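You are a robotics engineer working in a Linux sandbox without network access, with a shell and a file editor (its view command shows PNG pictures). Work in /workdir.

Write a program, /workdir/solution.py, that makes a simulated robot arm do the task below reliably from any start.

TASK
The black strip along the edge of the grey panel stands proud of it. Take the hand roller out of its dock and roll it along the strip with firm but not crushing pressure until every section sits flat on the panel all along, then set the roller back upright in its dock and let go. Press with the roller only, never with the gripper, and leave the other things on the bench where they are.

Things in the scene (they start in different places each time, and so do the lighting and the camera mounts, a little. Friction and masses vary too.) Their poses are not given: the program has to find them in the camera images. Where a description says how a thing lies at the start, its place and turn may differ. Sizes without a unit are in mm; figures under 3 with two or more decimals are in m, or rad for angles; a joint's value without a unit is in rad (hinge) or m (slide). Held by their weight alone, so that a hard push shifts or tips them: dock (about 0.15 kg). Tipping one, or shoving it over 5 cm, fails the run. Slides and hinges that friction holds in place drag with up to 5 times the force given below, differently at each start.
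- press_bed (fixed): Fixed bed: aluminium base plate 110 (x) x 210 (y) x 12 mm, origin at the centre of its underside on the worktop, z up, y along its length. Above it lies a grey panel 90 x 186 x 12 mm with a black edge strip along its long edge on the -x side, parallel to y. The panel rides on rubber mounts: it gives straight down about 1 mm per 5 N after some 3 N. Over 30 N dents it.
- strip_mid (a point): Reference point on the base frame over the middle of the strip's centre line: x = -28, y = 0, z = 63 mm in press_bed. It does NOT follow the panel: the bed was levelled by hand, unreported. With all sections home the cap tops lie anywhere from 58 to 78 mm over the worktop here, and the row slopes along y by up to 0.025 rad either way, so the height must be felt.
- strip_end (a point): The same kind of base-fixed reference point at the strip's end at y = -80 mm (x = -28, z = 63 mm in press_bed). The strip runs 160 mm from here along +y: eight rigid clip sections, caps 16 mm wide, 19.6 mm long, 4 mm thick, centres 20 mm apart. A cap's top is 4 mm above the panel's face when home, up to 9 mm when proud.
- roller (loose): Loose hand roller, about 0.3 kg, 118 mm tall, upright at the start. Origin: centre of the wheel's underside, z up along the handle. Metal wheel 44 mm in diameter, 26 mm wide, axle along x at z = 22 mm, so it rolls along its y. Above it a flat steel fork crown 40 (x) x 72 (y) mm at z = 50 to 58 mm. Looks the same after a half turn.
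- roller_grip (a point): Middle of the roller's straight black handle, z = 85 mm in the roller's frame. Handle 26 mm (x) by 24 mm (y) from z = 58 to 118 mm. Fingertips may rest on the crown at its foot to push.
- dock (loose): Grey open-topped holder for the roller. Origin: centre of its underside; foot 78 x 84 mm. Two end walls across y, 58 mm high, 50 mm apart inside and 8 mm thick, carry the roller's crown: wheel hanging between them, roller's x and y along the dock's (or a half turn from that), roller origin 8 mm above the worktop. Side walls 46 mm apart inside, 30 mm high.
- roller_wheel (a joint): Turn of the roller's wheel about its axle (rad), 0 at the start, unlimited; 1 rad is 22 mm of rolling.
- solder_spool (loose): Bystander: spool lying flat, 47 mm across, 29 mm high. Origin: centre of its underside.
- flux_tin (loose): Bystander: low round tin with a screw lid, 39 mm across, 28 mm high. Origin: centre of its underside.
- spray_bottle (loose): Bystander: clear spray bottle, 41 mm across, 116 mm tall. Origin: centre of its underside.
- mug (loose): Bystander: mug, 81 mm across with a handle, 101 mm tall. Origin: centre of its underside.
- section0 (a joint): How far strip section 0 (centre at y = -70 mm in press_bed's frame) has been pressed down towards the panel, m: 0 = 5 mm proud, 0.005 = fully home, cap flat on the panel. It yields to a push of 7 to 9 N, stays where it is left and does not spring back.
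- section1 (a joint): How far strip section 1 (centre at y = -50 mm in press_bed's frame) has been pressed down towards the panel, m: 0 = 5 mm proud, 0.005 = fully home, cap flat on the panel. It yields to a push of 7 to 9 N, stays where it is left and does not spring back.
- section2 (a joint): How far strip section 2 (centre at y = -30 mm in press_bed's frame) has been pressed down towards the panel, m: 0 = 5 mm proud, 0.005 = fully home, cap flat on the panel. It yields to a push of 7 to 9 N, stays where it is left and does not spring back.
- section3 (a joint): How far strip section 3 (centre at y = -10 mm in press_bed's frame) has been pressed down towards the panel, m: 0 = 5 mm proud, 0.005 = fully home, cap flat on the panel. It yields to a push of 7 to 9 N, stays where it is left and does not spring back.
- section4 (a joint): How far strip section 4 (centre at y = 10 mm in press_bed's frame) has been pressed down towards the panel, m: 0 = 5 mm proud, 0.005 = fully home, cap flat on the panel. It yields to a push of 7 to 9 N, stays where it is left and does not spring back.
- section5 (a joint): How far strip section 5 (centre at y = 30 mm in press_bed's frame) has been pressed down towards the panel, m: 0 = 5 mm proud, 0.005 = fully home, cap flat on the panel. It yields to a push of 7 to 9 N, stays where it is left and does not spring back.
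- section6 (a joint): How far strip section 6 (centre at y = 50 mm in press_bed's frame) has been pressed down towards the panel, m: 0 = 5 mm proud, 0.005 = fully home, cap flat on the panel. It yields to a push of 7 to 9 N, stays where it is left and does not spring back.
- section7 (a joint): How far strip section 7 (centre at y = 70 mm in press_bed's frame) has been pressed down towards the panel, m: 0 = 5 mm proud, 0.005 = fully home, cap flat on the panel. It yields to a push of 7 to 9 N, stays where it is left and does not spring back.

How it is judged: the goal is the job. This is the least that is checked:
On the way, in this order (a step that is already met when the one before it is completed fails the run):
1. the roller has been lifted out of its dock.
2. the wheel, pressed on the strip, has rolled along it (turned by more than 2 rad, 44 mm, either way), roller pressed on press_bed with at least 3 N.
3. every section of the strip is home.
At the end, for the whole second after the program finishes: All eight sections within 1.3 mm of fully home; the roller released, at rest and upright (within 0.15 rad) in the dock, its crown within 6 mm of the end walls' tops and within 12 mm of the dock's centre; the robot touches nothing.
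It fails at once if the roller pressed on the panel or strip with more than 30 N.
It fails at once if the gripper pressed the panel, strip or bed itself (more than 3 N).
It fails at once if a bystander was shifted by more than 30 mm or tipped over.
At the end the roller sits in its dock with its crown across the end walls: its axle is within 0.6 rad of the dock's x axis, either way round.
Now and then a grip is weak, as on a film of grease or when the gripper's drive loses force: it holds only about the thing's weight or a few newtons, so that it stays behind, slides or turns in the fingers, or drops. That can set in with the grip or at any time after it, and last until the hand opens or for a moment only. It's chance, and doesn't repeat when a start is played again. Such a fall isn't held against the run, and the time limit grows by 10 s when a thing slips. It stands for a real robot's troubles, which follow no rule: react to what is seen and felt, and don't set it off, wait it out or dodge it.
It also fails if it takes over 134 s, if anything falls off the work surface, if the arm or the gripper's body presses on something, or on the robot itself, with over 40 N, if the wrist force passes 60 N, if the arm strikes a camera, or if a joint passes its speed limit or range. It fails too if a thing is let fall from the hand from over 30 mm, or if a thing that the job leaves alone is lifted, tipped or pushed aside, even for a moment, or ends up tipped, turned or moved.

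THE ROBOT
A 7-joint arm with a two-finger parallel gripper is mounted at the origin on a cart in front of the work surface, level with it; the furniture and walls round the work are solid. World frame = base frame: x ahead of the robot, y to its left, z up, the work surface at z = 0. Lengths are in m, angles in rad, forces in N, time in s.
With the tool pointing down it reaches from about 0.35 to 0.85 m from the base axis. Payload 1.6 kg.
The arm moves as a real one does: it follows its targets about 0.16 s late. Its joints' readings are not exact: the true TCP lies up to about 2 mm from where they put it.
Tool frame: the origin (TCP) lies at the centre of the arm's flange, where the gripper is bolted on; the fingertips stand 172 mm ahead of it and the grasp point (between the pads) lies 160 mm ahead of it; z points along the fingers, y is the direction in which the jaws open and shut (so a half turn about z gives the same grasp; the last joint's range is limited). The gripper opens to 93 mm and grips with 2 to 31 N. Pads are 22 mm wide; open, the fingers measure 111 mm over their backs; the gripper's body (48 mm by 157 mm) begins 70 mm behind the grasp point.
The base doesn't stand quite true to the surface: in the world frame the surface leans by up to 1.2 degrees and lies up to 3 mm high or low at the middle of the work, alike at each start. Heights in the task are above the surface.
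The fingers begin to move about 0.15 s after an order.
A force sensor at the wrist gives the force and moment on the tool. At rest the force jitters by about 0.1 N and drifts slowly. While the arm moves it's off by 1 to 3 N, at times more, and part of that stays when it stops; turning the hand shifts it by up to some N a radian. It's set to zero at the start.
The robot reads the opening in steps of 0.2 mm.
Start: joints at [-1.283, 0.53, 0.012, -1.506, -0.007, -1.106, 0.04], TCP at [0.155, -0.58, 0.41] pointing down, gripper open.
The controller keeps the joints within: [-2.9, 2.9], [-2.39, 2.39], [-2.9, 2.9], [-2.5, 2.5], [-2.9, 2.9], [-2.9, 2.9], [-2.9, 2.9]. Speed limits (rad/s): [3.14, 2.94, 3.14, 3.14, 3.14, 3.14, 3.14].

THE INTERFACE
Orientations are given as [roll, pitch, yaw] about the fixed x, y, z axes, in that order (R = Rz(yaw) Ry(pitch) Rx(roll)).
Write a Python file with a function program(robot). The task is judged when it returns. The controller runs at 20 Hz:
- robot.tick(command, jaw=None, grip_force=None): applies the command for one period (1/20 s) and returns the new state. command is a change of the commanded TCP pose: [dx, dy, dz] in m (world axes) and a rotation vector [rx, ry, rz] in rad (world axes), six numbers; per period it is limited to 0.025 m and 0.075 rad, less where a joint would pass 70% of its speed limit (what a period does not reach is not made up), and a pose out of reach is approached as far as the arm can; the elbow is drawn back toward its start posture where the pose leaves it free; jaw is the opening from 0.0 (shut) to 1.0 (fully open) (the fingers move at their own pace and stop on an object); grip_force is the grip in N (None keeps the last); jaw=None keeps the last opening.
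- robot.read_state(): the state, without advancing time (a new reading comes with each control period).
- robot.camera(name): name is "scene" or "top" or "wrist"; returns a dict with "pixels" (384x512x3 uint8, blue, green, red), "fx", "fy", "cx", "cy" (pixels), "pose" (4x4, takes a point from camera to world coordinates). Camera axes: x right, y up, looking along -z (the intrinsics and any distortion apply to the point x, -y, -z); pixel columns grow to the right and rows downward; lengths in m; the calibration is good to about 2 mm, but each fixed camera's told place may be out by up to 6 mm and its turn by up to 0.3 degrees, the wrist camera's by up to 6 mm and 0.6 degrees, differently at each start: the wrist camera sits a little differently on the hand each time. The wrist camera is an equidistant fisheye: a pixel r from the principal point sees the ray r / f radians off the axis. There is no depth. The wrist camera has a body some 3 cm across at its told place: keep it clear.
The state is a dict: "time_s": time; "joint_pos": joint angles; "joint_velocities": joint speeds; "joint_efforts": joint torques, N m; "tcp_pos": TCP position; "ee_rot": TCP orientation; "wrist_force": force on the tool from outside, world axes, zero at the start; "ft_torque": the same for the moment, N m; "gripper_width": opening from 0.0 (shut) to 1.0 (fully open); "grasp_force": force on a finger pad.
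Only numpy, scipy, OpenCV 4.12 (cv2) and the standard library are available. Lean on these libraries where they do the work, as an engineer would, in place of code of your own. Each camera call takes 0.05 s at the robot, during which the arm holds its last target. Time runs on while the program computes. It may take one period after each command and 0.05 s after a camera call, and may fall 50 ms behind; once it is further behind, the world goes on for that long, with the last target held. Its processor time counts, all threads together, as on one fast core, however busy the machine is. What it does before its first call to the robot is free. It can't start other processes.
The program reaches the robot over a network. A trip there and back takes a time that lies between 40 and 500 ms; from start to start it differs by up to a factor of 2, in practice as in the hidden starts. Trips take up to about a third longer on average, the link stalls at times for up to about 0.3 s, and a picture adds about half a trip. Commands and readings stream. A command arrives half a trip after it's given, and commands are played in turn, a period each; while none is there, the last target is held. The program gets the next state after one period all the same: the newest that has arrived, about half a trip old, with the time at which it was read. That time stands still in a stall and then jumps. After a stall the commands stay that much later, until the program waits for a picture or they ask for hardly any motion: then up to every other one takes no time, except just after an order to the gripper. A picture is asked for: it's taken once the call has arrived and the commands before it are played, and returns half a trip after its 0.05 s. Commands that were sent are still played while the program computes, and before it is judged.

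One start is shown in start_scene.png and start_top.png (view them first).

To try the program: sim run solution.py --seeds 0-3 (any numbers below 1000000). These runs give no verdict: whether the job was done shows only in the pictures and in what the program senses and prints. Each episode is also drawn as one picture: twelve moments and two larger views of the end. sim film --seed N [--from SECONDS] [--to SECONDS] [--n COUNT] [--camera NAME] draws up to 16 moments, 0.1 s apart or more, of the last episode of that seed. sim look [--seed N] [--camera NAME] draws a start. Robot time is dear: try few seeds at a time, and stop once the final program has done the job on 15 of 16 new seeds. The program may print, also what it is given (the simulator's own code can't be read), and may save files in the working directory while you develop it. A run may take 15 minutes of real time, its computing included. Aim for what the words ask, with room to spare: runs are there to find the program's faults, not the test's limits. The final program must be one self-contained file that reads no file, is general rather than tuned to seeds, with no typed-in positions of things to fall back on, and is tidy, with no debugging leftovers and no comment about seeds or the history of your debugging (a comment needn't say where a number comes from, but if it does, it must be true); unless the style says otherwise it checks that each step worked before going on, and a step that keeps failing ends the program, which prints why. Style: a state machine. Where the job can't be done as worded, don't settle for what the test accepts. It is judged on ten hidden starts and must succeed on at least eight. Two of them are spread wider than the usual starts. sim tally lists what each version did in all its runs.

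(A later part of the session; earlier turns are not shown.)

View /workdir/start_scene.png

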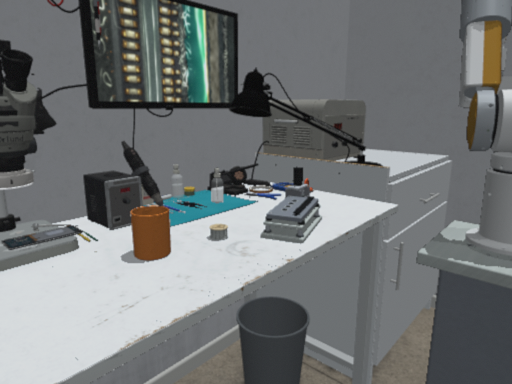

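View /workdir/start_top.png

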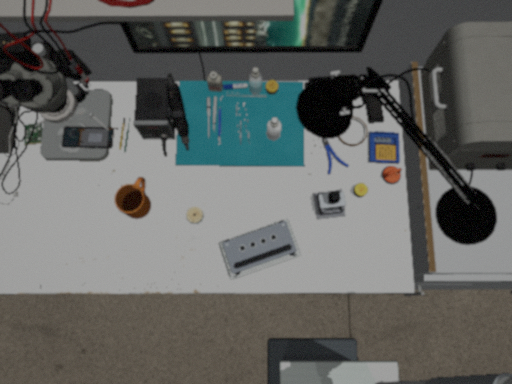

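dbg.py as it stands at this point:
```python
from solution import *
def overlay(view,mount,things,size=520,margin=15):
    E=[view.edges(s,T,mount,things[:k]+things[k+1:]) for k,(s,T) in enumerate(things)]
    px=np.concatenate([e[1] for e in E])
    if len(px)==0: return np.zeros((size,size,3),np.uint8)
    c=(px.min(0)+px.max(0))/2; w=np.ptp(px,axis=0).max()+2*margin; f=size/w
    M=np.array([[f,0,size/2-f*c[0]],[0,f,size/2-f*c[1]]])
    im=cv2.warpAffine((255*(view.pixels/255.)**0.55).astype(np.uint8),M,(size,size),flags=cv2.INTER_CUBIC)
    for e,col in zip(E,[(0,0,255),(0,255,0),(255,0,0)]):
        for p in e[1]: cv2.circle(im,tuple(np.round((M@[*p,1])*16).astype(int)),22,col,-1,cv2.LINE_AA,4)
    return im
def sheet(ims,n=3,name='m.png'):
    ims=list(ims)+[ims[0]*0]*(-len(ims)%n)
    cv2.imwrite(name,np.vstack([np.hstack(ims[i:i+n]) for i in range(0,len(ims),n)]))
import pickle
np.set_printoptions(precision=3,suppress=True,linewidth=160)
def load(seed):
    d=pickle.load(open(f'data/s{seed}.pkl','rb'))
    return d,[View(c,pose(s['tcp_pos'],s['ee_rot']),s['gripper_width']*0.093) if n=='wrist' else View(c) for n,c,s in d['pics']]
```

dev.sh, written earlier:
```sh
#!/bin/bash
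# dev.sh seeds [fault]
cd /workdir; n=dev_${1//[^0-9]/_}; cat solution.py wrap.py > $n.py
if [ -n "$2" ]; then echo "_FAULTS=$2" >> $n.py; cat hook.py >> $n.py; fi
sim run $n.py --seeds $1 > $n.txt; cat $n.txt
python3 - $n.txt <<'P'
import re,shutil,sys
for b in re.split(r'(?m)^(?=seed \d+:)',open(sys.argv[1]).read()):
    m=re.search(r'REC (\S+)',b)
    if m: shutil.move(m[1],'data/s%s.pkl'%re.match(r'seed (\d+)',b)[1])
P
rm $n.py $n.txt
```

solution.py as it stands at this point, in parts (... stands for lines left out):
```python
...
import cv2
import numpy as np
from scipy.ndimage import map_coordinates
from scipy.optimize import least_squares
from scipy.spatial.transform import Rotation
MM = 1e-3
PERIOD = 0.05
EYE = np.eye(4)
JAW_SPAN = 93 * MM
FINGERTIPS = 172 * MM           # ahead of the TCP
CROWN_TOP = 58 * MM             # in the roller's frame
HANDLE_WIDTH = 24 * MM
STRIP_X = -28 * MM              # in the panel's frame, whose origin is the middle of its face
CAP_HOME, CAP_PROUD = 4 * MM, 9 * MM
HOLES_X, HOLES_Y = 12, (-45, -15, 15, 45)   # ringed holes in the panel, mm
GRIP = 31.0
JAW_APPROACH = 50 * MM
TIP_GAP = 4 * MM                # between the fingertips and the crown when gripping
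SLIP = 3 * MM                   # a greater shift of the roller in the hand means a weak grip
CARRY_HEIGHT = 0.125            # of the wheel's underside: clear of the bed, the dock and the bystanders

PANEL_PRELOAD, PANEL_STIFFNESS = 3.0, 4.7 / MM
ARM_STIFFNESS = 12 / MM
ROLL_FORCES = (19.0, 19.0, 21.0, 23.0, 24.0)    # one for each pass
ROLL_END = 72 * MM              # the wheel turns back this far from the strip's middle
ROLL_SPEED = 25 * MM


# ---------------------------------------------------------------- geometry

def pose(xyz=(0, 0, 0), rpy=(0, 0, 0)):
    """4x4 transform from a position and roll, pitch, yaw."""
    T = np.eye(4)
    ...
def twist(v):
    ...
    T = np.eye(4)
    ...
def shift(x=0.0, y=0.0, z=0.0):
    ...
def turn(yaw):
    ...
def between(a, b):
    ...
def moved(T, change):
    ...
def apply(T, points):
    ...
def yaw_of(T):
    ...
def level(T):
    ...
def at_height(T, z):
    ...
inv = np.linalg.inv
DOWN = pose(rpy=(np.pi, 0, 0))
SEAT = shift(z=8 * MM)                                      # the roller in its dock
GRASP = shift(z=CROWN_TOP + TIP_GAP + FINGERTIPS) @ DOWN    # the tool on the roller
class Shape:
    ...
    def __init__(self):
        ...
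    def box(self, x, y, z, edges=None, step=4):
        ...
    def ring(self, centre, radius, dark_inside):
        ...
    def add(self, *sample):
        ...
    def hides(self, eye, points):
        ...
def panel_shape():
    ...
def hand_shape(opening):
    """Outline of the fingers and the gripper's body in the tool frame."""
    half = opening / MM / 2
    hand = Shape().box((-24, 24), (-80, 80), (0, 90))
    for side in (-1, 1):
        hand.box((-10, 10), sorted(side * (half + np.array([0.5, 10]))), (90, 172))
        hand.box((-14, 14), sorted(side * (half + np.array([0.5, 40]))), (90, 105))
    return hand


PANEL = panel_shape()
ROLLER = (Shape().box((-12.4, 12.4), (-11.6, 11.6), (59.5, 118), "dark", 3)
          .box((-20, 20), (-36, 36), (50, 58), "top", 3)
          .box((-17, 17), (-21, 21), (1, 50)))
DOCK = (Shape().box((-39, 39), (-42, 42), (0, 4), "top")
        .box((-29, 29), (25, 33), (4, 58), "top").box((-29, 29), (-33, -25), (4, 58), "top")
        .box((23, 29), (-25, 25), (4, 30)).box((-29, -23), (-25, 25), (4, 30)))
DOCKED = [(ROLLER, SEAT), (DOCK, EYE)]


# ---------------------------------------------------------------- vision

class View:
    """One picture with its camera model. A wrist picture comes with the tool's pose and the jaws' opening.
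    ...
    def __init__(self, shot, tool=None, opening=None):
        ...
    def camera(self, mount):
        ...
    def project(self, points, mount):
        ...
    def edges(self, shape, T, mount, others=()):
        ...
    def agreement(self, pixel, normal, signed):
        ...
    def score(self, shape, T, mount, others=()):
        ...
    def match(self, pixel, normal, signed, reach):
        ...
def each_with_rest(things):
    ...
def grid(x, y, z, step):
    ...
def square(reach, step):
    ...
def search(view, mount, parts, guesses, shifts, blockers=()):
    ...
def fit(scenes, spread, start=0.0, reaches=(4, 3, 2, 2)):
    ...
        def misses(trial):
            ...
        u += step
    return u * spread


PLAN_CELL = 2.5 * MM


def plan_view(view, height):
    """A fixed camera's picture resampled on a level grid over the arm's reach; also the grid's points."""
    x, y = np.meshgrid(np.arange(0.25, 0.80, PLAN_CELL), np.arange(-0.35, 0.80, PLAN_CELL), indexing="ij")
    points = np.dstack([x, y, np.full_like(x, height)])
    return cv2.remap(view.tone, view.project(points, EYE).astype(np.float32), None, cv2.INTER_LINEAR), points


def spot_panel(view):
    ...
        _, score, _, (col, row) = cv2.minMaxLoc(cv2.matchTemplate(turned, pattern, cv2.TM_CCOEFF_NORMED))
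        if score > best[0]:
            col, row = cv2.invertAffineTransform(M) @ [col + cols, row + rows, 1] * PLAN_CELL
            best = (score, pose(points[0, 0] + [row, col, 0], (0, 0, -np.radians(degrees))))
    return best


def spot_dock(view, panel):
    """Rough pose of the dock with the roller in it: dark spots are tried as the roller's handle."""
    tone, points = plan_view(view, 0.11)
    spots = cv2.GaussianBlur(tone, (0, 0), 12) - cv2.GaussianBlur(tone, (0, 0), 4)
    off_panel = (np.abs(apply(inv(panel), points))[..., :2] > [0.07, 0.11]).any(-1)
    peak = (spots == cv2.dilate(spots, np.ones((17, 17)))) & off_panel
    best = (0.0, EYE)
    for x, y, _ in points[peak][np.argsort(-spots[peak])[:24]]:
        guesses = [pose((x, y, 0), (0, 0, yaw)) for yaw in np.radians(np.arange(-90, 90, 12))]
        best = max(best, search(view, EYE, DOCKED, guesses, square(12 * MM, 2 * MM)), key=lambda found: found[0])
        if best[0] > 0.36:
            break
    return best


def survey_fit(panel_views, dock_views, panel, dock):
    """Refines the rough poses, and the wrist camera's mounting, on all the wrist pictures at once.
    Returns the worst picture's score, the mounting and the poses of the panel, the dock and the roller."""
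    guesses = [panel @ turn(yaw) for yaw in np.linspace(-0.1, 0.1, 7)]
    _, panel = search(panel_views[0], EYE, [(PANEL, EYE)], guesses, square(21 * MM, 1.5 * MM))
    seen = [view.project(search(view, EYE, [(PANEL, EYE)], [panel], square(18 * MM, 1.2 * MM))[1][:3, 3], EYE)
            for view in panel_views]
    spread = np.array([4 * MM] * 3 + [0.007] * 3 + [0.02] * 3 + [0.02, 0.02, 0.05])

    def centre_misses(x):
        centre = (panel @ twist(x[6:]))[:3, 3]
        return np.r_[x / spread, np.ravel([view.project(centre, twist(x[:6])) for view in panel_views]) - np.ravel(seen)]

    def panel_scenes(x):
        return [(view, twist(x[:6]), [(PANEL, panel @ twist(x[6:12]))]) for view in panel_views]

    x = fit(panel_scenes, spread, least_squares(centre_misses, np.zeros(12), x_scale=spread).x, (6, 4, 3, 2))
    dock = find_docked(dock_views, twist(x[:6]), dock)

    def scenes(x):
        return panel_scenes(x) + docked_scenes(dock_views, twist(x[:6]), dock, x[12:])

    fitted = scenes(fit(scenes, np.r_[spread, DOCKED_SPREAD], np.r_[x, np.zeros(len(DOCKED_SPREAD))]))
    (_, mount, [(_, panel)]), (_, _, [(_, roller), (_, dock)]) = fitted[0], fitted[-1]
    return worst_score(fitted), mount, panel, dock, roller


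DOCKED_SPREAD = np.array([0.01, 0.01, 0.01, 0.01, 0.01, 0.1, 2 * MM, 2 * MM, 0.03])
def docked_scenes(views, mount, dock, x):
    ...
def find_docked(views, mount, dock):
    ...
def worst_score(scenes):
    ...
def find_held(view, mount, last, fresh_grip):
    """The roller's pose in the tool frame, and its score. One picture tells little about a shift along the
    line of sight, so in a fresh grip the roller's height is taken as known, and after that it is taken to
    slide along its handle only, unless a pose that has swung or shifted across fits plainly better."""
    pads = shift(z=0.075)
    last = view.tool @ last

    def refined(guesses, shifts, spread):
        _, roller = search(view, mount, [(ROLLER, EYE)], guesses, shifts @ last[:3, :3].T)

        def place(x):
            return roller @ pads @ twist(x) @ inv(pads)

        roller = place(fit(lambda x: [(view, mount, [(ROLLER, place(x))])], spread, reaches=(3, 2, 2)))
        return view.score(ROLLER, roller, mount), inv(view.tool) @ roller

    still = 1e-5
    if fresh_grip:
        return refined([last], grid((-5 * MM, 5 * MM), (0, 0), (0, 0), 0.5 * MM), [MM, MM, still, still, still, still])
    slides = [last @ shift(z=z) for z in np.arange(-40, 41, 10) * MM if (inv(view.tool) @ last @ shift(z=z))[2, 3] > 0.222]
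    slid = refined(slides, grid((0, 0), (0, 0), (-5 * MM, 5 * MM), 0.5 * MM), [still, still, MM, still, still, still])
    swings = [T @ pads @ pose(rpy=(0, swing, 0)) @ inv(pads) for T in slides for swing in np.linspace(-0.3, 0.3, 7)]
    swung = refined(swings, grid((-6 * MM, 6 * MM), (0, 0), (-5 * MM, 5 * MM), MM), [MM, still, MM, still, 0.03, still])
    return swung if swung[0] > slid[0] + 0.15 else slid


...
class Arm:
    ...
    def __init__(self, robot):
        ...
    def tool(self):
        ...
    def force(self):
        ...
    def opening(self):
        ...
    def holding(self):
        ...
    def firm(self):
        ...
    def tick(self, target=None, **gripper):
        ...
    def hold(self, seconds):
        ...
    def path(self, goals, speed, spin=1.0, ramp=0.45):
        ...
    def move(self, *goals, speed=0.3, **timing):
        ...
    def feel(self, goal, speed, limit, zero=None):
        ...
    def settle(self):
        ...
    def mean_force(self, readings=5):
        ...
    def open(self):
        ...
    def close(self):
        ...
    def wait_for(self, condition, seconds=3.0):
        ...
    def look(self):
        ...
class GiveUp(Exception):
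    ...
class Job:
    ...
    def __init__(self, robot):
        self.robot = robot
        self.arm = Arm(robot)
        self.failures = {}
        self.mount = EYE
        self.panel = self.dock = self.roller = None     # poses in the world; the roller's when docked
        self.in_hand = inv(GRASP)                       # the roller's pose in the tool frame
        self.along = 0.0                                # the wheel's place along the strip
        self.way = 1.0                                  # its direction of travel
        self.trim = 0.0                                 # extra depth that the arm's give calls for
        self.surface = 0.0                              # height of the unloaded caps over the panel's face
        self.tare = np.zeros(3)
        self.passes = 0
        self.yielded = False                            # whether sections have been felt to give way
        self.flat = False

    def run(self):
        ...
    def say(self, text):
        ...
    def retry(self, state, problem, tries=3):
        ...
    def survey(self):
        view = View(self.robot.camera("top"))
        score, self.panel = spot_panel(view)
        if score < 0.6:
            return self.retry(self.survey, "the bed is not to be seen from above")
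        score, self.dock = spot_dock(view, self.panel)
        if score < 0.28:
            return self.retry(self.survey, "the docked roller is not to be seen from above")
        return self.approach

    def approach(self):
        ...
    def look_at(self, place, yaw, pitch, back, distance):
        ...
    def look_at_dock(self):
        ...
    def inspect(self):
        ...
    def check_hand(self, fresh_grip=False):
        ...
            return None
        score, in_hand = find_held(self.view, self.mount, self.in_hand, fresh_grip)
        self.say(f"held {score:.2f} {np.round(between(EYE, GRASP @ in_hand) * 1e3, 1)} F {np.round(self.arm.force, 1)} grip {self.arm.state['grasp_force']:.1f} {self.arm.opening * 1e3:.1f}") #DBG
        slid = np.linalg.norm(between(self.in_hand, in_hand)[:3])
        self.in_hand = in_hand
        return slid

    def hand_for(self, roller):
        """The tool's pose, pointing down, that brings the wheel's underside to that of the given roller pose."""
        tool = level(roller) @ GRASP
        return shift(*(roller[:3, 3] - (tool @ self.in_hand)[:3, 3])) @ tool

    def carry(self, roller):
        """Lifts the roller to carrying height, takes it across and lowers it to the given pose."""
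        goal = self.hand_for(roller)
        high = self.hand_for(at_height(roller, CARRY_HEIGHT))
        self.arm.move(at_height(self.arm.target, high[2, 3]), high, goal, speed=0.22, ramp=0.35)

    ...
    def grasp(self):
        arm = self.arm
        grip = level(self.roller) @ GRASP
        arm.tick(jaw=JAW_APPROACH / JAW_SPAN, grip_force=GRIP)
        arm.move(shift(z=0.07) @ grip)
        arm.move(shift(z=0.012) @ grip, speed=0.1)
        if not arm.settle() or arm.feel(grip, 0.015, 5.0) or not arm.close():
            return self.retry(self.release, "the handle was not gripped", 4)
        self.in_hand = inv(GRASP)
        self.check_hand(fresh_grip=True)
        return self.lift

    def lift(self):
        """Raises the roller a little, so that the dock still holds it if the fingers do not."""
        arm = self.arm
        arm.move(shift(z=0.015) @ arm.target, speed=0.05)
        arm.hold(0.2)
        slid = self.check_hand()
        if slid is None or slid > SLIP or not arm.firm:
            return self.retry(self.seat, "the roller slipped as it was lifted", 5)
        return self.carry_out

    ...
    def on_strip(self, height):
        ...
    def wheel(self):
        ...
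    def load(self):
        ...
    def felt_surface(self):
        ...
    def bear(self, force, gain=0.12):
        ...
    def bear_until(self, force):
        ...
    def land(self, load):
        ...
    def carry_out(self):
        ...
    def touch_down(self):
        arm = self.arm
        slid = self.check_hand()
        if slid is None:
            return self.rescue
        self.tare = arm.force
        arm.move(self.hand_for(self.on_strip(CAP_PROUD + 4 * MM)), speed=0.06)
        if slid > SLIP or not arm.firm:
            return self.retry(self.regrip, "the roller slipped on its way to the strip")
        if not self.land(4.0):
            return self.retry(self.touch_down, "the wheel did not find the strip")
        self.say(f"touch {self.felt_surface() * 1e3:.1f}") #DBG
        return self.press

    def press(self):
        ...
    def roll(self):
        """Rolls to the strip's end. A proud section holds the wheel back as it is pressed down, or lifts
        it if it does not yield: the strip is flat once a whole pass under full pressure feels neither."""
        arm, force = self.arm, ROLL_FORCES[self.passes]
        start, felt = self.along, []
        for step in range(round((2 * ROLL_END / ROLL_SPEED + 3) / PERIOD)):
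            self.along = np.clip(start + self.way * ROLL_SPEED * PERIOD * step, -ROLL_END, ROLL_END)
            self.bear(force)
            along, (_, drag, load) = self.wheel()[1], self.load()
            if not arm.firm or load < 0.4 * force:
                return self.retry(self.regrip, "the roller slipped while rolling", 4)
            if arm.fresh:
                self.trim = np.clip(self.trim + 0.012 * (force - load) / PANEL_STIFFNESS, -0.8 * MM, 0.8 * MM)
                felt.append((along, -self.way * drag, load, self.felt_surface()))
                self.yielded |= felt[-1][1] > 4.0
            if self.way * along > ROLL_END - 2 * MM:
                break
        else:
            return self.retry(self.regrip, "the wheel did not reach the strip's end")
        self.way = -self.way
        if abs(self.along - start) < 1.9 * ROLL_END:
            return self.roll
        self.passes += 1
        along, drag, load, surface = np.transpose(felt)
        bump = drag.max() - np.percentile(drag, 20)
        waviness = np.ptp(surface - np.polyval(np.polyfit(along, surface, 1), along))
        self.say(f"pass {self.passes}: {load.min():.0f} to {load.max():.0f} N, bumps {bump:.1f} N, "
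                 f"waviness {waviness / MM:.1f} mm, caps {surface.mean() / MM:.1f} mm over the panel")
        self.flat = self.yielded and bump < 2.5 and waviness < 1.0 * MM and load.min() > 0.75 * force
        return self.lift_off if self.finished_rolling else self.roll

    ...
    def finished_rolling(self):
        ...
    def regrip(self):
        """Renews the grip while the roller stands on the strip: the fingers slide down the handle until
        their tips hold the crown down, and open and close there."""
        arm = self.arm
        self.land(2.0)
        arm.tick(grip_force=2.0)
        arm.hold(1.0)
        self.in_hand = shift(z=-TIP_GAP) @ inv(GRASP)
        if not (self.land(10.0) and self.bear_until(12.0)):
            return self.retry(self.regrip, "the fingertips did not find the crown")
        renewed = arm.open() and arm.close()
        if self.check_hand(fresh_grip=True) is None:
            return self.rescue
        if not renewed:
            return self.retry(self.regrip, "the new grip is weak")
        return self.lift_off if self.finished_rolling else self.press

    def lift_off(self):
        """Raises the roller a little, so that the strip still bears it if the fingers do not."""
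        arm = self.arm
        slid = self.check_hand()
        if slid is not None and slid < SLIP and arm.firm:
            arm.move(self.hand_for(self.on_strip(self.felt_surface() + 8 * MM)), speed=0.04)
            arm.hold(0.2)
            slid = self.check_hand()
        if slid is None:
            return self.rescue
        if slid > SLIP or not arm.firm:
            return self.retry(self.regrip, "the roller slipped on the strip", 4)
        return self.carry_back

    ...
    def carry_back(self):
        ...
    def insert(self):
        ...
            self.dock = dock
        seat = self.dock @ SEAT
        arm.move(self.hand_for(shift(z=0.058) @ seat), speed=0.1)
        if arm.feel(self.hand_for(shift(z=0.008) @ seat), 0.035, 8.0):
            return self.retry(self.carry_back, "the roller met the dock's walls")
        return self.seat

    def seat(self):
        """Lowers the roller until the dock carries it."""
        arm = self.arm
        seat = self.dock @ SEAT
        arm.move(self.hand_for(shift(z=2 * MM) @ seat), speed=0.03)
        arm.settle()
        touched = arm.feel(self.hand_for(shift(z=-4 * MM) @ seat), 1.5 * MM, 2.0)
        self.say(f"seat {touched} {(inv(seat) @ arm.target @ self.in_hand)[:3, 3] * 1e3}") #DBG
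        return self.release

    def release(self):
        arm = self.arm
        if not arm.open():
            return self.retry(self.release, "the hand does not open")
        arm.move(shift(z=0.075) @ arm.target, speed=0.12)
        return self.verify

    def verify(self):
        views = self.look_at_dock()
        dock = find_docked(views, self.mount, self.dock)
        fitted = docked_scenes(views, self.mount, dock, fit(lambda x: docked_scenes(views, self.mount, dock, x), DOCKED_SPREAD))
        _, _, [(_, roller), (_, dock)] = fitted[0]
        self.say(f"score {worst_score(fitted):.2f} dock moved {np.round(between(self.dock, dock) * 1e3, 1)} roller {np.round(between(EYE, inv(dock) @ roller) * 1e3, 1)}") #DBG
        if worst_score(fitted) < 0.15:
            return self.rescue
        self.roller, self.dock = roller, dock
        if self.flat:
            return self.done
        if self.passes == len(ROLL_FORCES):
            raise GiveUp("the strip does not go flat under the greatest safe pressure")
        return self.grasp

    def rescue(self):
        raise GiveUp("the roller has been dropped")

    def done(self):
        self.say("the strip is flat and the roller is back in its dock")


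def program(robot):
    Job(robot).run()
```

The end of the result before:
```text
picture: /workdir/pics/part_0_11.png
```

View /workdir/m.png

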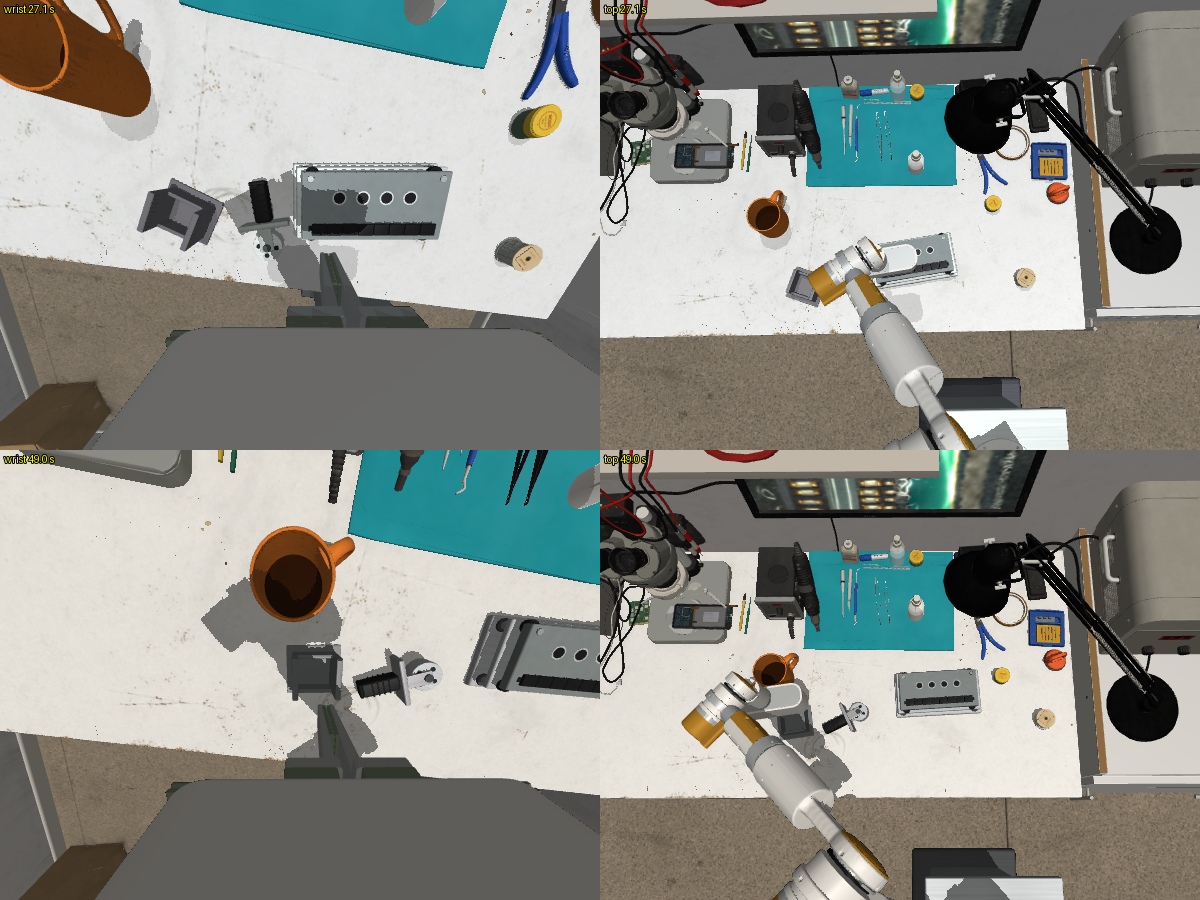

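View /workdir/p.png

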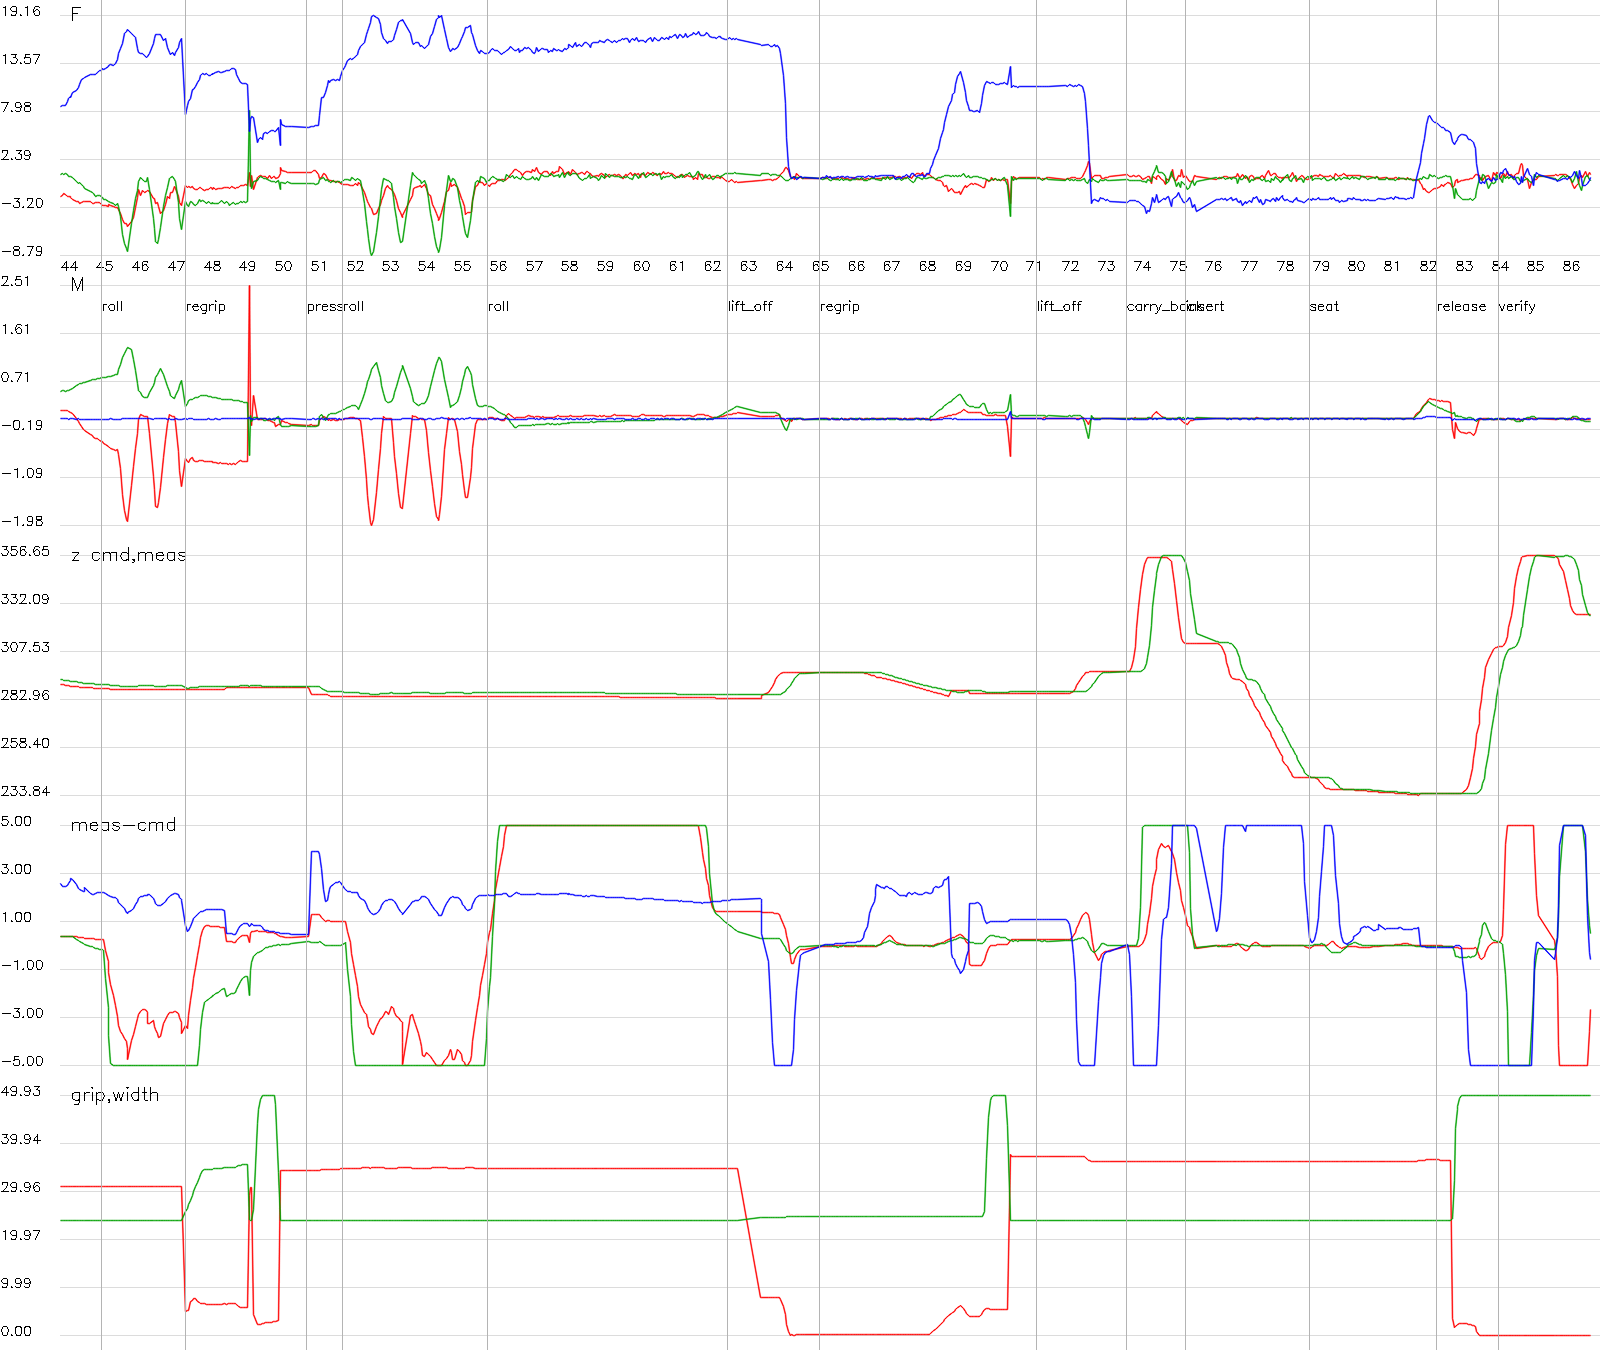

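```bash
cd /workdir; python3 - <<'E'
import pickle,numpy as np
for k in range(11):
    d=pickle.load(open(f'data/s{k}.pkl','rb'))
    L=np.array([(l[2]['time_s'],l[2]['grasp_force'],l[2]['gripper_width']*93) for l in d['log']])
    i=(L[:,2]<25)&(L[:,1]<29);print(k,L[i].round(1).tolist()[:14])
s=open('solution.py').read()
def rep(a,b,new):
    global s
    i=s.index(a);j=s.index(b,i);s=s[:i]+new+s[j:]
def sub(a,b):
    global s
    assert a in s,a
    s=s.replace(a,b)
sub("ROLL_SPEED = 25","ROLL_SPEED = 20")
sub('''DOCKED = [''','''FALLEN = (Shape().box((58, 118), (-11.6, 11.6), (7.6, 32.4), "dark", 3)      # the roller lying on a flat side:
          .box((50, 58), (-36, 36), (0, 40), "top", 3).ring((22, 0, 33), 22))  # x runs from wheel to handle
DOCKED = [''')
rep("    def ring(","    def add",'''    def ring(self, centre, radius, darker=0):
        """Adds a level circle, in mm, that may be known to be darker outside (1) or inside (-1)."""
        up = np.array([0, 0, 1])
        for angle in np.linspace(0, 2 * np.pi, max(12, radius), endpoint=False):
            out = np.array([np.cos(angle), np.sin(angle), 0])
            self.add((centre + radius * out) * MM, np.cross(up, out), up, -up, darker * out)
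        return self

''')
sub("6, True)","6, -1)");sub("9, False)","9, 1)")
sub('''def plan_view(view, height):
    """A fixed camera's picture resampled''','''def plan_view(view, height, mount=EYE):
    """The picture resampled''')
sub('''    return cv2.remap(view.tone, view.project(points, EYE).astype(np.float32), None, cv2.INTER_LINEAR), points
''','''    pixel = view.project(points, mount).astype(np.float32)
    return cv2.remap(view.tone, pixel, None, cv2.INTER_LINEAR, borderValue=float(view.tone.mean())), points
''')
rep("def spot_dock","def survey_fit",'''def spot_handle(view, mount, parts, handle, bench, yaws):
    """Rough pose on the bench of parts that include the roller's handle, at the given place among them:
    the darkest spots in the picture are tried as that handle. Returns a score and the pose."""
    tone, points = plan_view(view, bench + handle[2], mount)
    spots = cv2.GaussianBlur(tone, (0, 0), 12) - cv2.GaussianBlur(tone, (0, 0), 4)
    peak = spots == cv2.dilate(spots, np.ones((17, 17)))
    best = (0.0, EYE)
    for spot in points[peak][np.argsort(-spots[peak])[:30]]:
        guesses = [shift(*spot) @ turn(yaw) @ shift(*-np.array(handle)) for yaw in yaws]
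        best = max(best, search(view, mount, parts, guesses, square(12 * MM, 2 * MM)), key=lambda found: found[0])
        if best[0] > 0.38:
            break
    return best


def find_fallen(view, mount, guess):
    """Score and exact pose of the roller lying near a guessed pose."""
    middle = shift(x=0.07)
    guesses = [guess @ middle @ turn(yaw) @ inv(middle) for yaw in np.linspace(-0.2, 0.2, 11)]
    _, fallen = search(view, mount, [(FALLEN, EYE)], guesses, square(15 * MM, MM))
    spread = [5 * MM, 5 * MM, MM, 0.01, 0.01, 0.05]
    fallen = fallen @ twist(fit(lambda x: [(view, mount, [(FALLEN, fallen @ twist(x))])], spread))
    return view.score(FALLEN, fallen, mount), pose(fallen[:3, 3], (0, 0, yaw_of(fallen)))


''')
sub("spot_dock(view, self.panel)","spot_handle(view, EYE, DOCKED, (0, 0, 0.11), 0.0, np.radians(np.arange(-90, 90, 12)))")
rep("    def hand_for","    def carry(",'''    def hand_for(self, roller):
        """The tool's pose that holds the roller upright at the given pose."""
        return level(roller) @ inv(self.in_hand)

''')
sub('''        if slid is None or slid > SLIP or not arm.firm:
            return self.retry(self.seat''','''        if slid is None:
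            return self.dropped()
        if slid > SLIP or not arm.firm:
            return self.retry(self.seat''')
s=s.replace("return self.rescue\n","return self.dropped()\n")
sub('''                return self.retry(self.regrip, "the roller slipped while rolling", 4)''','''                self.along = np.clip(along - self.way * 5 * MM, -ROLL_END, ROLL_END)
                arm.move(self.hand_for(self.on_strip(self.surface - 2 * MM)), speed=0.08, ramp=0.15)    # back over the wheel
                return self.retry(self.regrip, "the roller slipped while rolling", 4)''')
sub('''        arm = self.arm
        self.land(2.0)
''','''        arm = self.arm
        if arm.opening < HANDLE_WIDTH / 2:
            return self.dropped()
        self.land(2.0)
''')
rep("    def seat(","    def done",'''    def seat(self):
        """Lowers the roller until the dock carries it, then takes the hand's weight off it."""
        arm = self.arm
        seat = self.dock @ SEAT
        arm.move(self.hand_for(shift(z=2.5 * MM) @ seat), speed=0.03)
        arm.settle()
        if arm.feel(self.hand_for(shift(z=-4 * MM) @ seat), 1.5 * MM, 2.0):
            self.say(f"seat {(inv(seat) @ arm.target @ self.in_hand)[:3, 3] * 1e3}") #DBG
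            arm.move(shift(z=1.2 * MM) @ arm.target)
        return self.release

    def release(self):
        arm = self.arm
        if not arm.open():
            return self.retry(self.release, "the hand does not open")
        arm.move(shift(z=0.075) @ arm.target, speed=0.12)
        return self.verify

    def verify(self):
        """Looks whether the roller sits in its dock, and takes it again if there is rolling left to do."""
        views = self.look_at_dock()
        dock = find_docked(views, self.mount, self.dock)
        fitted = docked_scenes(views, self.mount, dock, fit(lambda x: docked_scenes(views, self.mount, dock, x), DOCKED_SPREAD))
        _, _, [(_, roller), (_, dock)] = fitted[0]
        self.say(f"score {worst_score(fitted):.2f} dock moved {np.round(between(self.dock, dock) * 1e3, 1)} roller {np.round(between(EYE, inv(dock) @ roller) * 1e3, 1)}") #DBG
        if worst_score(fitted) < 0.25:
            return self.retry(self.find_roller, "the roller is not in its dock", 4)
        self.roller, self.dock = roller, dock
        if self.flat:
            return self.done
        if self.finished_rolling:
            raise GiveUp("the strip does not go flat under the greatest safe pressure")
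        return self.grasp

    # -- after a fall

    def dropped(self):
        return self.retry(self.release, "the roller has fallen from the hand")

    def find_roller(self):
        """Looks for the roller lying on the bench, from high over the way between the dock and the bed."""
        self.arm.tick(jaw=1.0)
        middle = shift(*(self.dock[:2, 3] + self.panel[:2, 3]) / 2)
        view = self.look_at(middle, 0, 0, 0.06, 0.44)
        score, fallen = spot_handle(view, self.mount, [(FALLEN, EYE)], (0.088, 0, 0.02), self.dock[2, 3],
                                    np.radians(np.arange(0, 360, 10)))
        self.say(f"fallen {score:.2f} {between(EYE, fallen)}") #DBG
        if score > 0.25:
            view = self.look_at(level(fallen @ shift(x=0.07)), 0, 0, 0.06, 0.31)
            score, self.fallen = find_fallen(view, self.mount, fallen)
            self.say(f"fallen {score:.2f} {between(EYE, self.fallen)}") #DBG
        if score < 0.3:
            return self.retry(self.verify, "the roller is not to be seen lying flat on the bench", 2)
        return self.stand_up

    def stand_up(self):
        """Takes the lying roller lightly by the end of its handle and swings it up about its wheel's rim,
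        so that it turns between the pads. The fingers then slide down onto the crown and grip."""
        arm = self.arm

        def hand_at(x, z):      # the pads' hold on the handle, in the frame of the lying roller
            return level(self.fallen @ shift(x, 0, z)) @ shift(z=FINGERTIPS - 13 * MM) @ DOWN

        hold = hand_at(0.1, 0.02)
        fingers = apply(hold, np.array([[x, y, FINGERTIPS] for x in (-0.011, 0.011) for y in (-0.03, 0.03)]))
        for thing, footprint in ((self.panel, (0.057, 0.107)), (self.dock, (0.032, 0.036))):
            if (np.abs(apply(inv(thing), fingers))[:, :2] < footprint).all(1).any():
                raise GiveUp("the fallen roller lies too close to the bed or the dock for the fingers")
        arm.tick(jaw=38 * MM / JAW_SPAN)
        arm.move(shift(z=0.12) @ hold)
        arm.settle()
        if arm.feel(shift(z=0.03) @ hold, 0.05, 6.0) or arm.feel(hold, 0.02, 5.0):
            return self.retry(self.release, "the fingers met something beside the fallen roller", 2)
        empty = arm.force
        arm.tick(jaw=0.0, grip_force=4.0)
        if not arm.wait_for(lambda: arm.holding and arm.state["grasp_force"] > 2):
            return self.retry(self.release, "the fallen roller was not gripped")
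        arc = [hand_at(radius * np.cos(rise) - 0.013 * np.sin(rise), radius * np.sin(rise) + 0.013 * np.cos(rise))
               for rise, radius in zip(np.radians(np.linspace(20, 90, 8)), np.linspace(0.1, 0.082, 8))]
        arm.move(*arc, speed=0.05)
        arm.tick(grip_force=2.0)
        arm.hold(0.8)
        arm.move(shift(z=-6 * MM) @ arm.target, speed=0.02)
        standing = arm.feel(shift(z=-12 * MM) @ arm.target, 2 * MM, 9.0, empty)
        self.in_hand = shift(z=-TIP_GAP) @ inv(GRASP)
        if not (arm.close() and standing) or self.check_hand(fresh_grip=True) is None:
            return self.retry(self.release, "the fallen roller did not come upright")
        return self.carry_back if self.finished_rolling else self.carry_out

''')
sub("        self.in_hand = inv(GRASP)                       #","        self.fallen = None                              # its pose when lying on the bench\n        self.view = None                                # the latest picture of it in the hand\n        self.in_hand = inv(GRASP)                       #")
sub("grid((-5 * MM, 5 * MM), (0, 0), (0, 0), 0.5 * MM)","grid((-8 * MM, 8 * MM), (0, 0), (0, 0), 0.5 * MM)")
open('solution.py','w').write(s)
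E
./dev.sh 13 "[('carry_out',14,'drop')]" > o3.txt &
./dev.sh 14 "[('carry_back',8,'drop')]" > o4.txt & wait; cat o[34].txt
```

```text
0 []
1 [[19.0, 3.1, 24.6]]
2 [[57.0, 0.5, 24.2]]
3 []
4 [[54.6, 0.8, 24.2]]
5 []
6 [[19.3, 20.3, 23.9], [19.4, 20.3, 23.9], [19.4, 20.3, 23.9], [19.5, 20.3, 23.9], [54.8, 0.0, 25.0]]
7 [[19.3, 1.9, 24.6], [57.2, 1.8, 24.2]]
8 [[55.3, 0.0, 25.0]]
9 []
10 []
seed 13: ran (38.04 s, 0.72 s of it while the program computed)
  peaks (forces smoothed over 0.04 s; joint_speed as a share of its limit): {'wrist_N': 4.72, 'joint_speed': 0.53}
  printed:
       0.0 s  survey
       0.0 s  approach
       3.2 s  inspect
      15.1 s  score 0.50 mount [-3.  -0.2 -1.8  1.   5.  -0.2] panel [505.9 195.9  54.7   4.6   7.7 150. ]
      15.1 s  dock [ 445.3  455.2    1.3    5.8    5.1 -399.1] roller [ 0.1 -0.5  8.  -0.  -0.   4.7]
      15.1 s  grasp
      20.8 s  held 0.44 [-0.1 -0.  -0.   0.  -0.  -0. ] F [ 0.7 -0.5 -2.1] grip 31.0 23.9
      20.8 s  lift
      22.7 s  held 0.47 [-0.1 -0.   0.2  0.  -0.  -0. ] F [ 0.9 -0.4 -3.4] grip 30.9 23.9
      22.7 s  carry_out
       [fault on] drop
      24.6 s  touch_down
      25.7 s  the roller has fallen from the hand
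      25.7 s  release
      27.6 s  verify
      31.9 s  score -0.09 dock moved [ -5.1   4.7   1.6  -1.   -5.9 150.5] roller [-0.5 -0.7  8.   0.   0.  -3.1]
      31.9 s  the roller is not in its dock
      31.9 s  find_roller
      34.1 s  fallen 0.49 [ 5.36565310e-01  3.95411911e-01  1.27298890e-03 -0.00000000e+00
     -0.00000000e+00 -2.26892803e+00]
      36.5 s  fallen 0.40 [ 5.39792581e-01  3.94858682e-01  1.24267525e-03 -0.00000000e+00
     -0.00000000e+00 -2.30530331e+00]
      36.5 s  stand_up
      36.5 s  giving up: the fallen roller lies too close to the bed or the dock for the fingers
    REC /workdir/data/r377322459800.pkl
seed 13 drawn, picture: /workdir/pics/film_20_13.png
1 run
seed 14: stopped at 59.23 s: the arm or the gripper's body pressed on something with over 40 N (gripper body/arm wrist3 on desk_lamp_c0) (59.23 s, 0.92 s of it while the program computed)
  peaks (forces smoothed over 0.04 s; joint_speed as a share of its limit): {'wrist_N': 55.42, 'joint_speed': 0.46}
  printed:
       0.0 s  survey
       0.0 s  approach
       2.8 s  inspect
      13.5 s  score 0.48 mount [-1.7  1.   1.5  4.2  1.6 -5.4] panel [585.  125.   54.3  -2.7  14.3  51.9]
      13.5 s  dock [513.  478.6   3.2  10.2   5.5 150.8] roller [ 0.1 -0.8  8.   0.   0.  -6. ]
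      13.5 s  grasp
      18.6 s  held 0.45 [ 0.   0.2 -0.   0.   0.  -0. ] F [-0.3 -0.5  1.3] grip 30.8 23.9
      18.6 s  lift
      20.3 s  held 0.48 [ 0.   0.2 -0.3  0.  -0.  -0. ] F [ 0.   0.  -3.2] grip 30.8 23.9
      20.3 s  carry_out
      22.7 s  touch_down
      23.5 s  held 0.48 [ 0.   0.2 -0.5  0.  -0.  -0. ] F [ 0.1  0.2 -3.1] grip 30.8 23.9
      26.7 s  touch 7.5
      26.7 s  press
      29.4 s  roll
      37.2 s  pass 1: 16 to 19 N, bumps 9.4 N, waviness 0.3 mm, caps 3.9 mm over the panel
      37.2 s  roll
      44.9 s  pass 2: 17 to 19 N, bumps 0.8 N, waviness 0.4 mm, caps 3.9 mm over the panel
      44.9 s  lift_off
      45.7 s  held 0.49 [ 0.   0.2 -0.4  0.   0.  -0. ] F [-0.5  0.2 14.4] grip 30.8 23.9
      47.5 s  held 0.49 [ 0.   0.2 -1.   0.   0.  -0. ] F [ 0.3  0.1 -3.2] grip 30.8 23.9
      47.5 s  carry_back
       [fault on] drop
      49.6 s  insert
      50.3 s  the roller has fallen from the hand
      50.3 s  release
      52.1 s  verify
      55.3 s  score 0.01 dock moved [ -0.8   0.6  -7.3 -12.2  -6.8  -1.7] roller [-0.   1.7  8.  -0.   0.  -5.3]
      55.3 s  the roller is not in its dock
      55.3 s  find_roller
      57.3 s  fallen 0.39 [ 0.769      -0.0145      0.00321321 -0.         -0.         -1.57079633]
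    REC /workdir/data/r409645969464.pkl
seed 14 drawn, picture: /workdir/pics/film_19_14.png
1 run
```

```bash
cd /workdir; ls data/s1[34].pkl; cat > t7.py <<'E'
from dbg import *
ims=[]
for s in (13,14):
    d,V=load(s);print([round(p[2]['time_s'],1) for p in d['pics']])
    ims+=[cv2.resize((255*(v.pixels/255.)**0.7).astype(np.uint8),None,fx=1.5,fy=1.5,interpolation=cv2.INTER_CUBIC) for v in V[-2:]]
sheet(ims,2)
E
python3 t7.py
```

View /workdir/m.png

View /workdir/pics/film_19_14.png

```text
data/s13.pkl
data/s14.pkl
[0.5, 5.6, 8.0, 10.5, 13.3, 15.1, 20.8, 22.7, 25.7, 30.1, 31.9, 34.1, 36.5]
[0.3, 4.9, 7.1, 9.4, 11.9, 13.5, 18.6, 20.3, 23.5, 45.7, 47.5, 50.3, 53.7, 55.3, 57.3]
```

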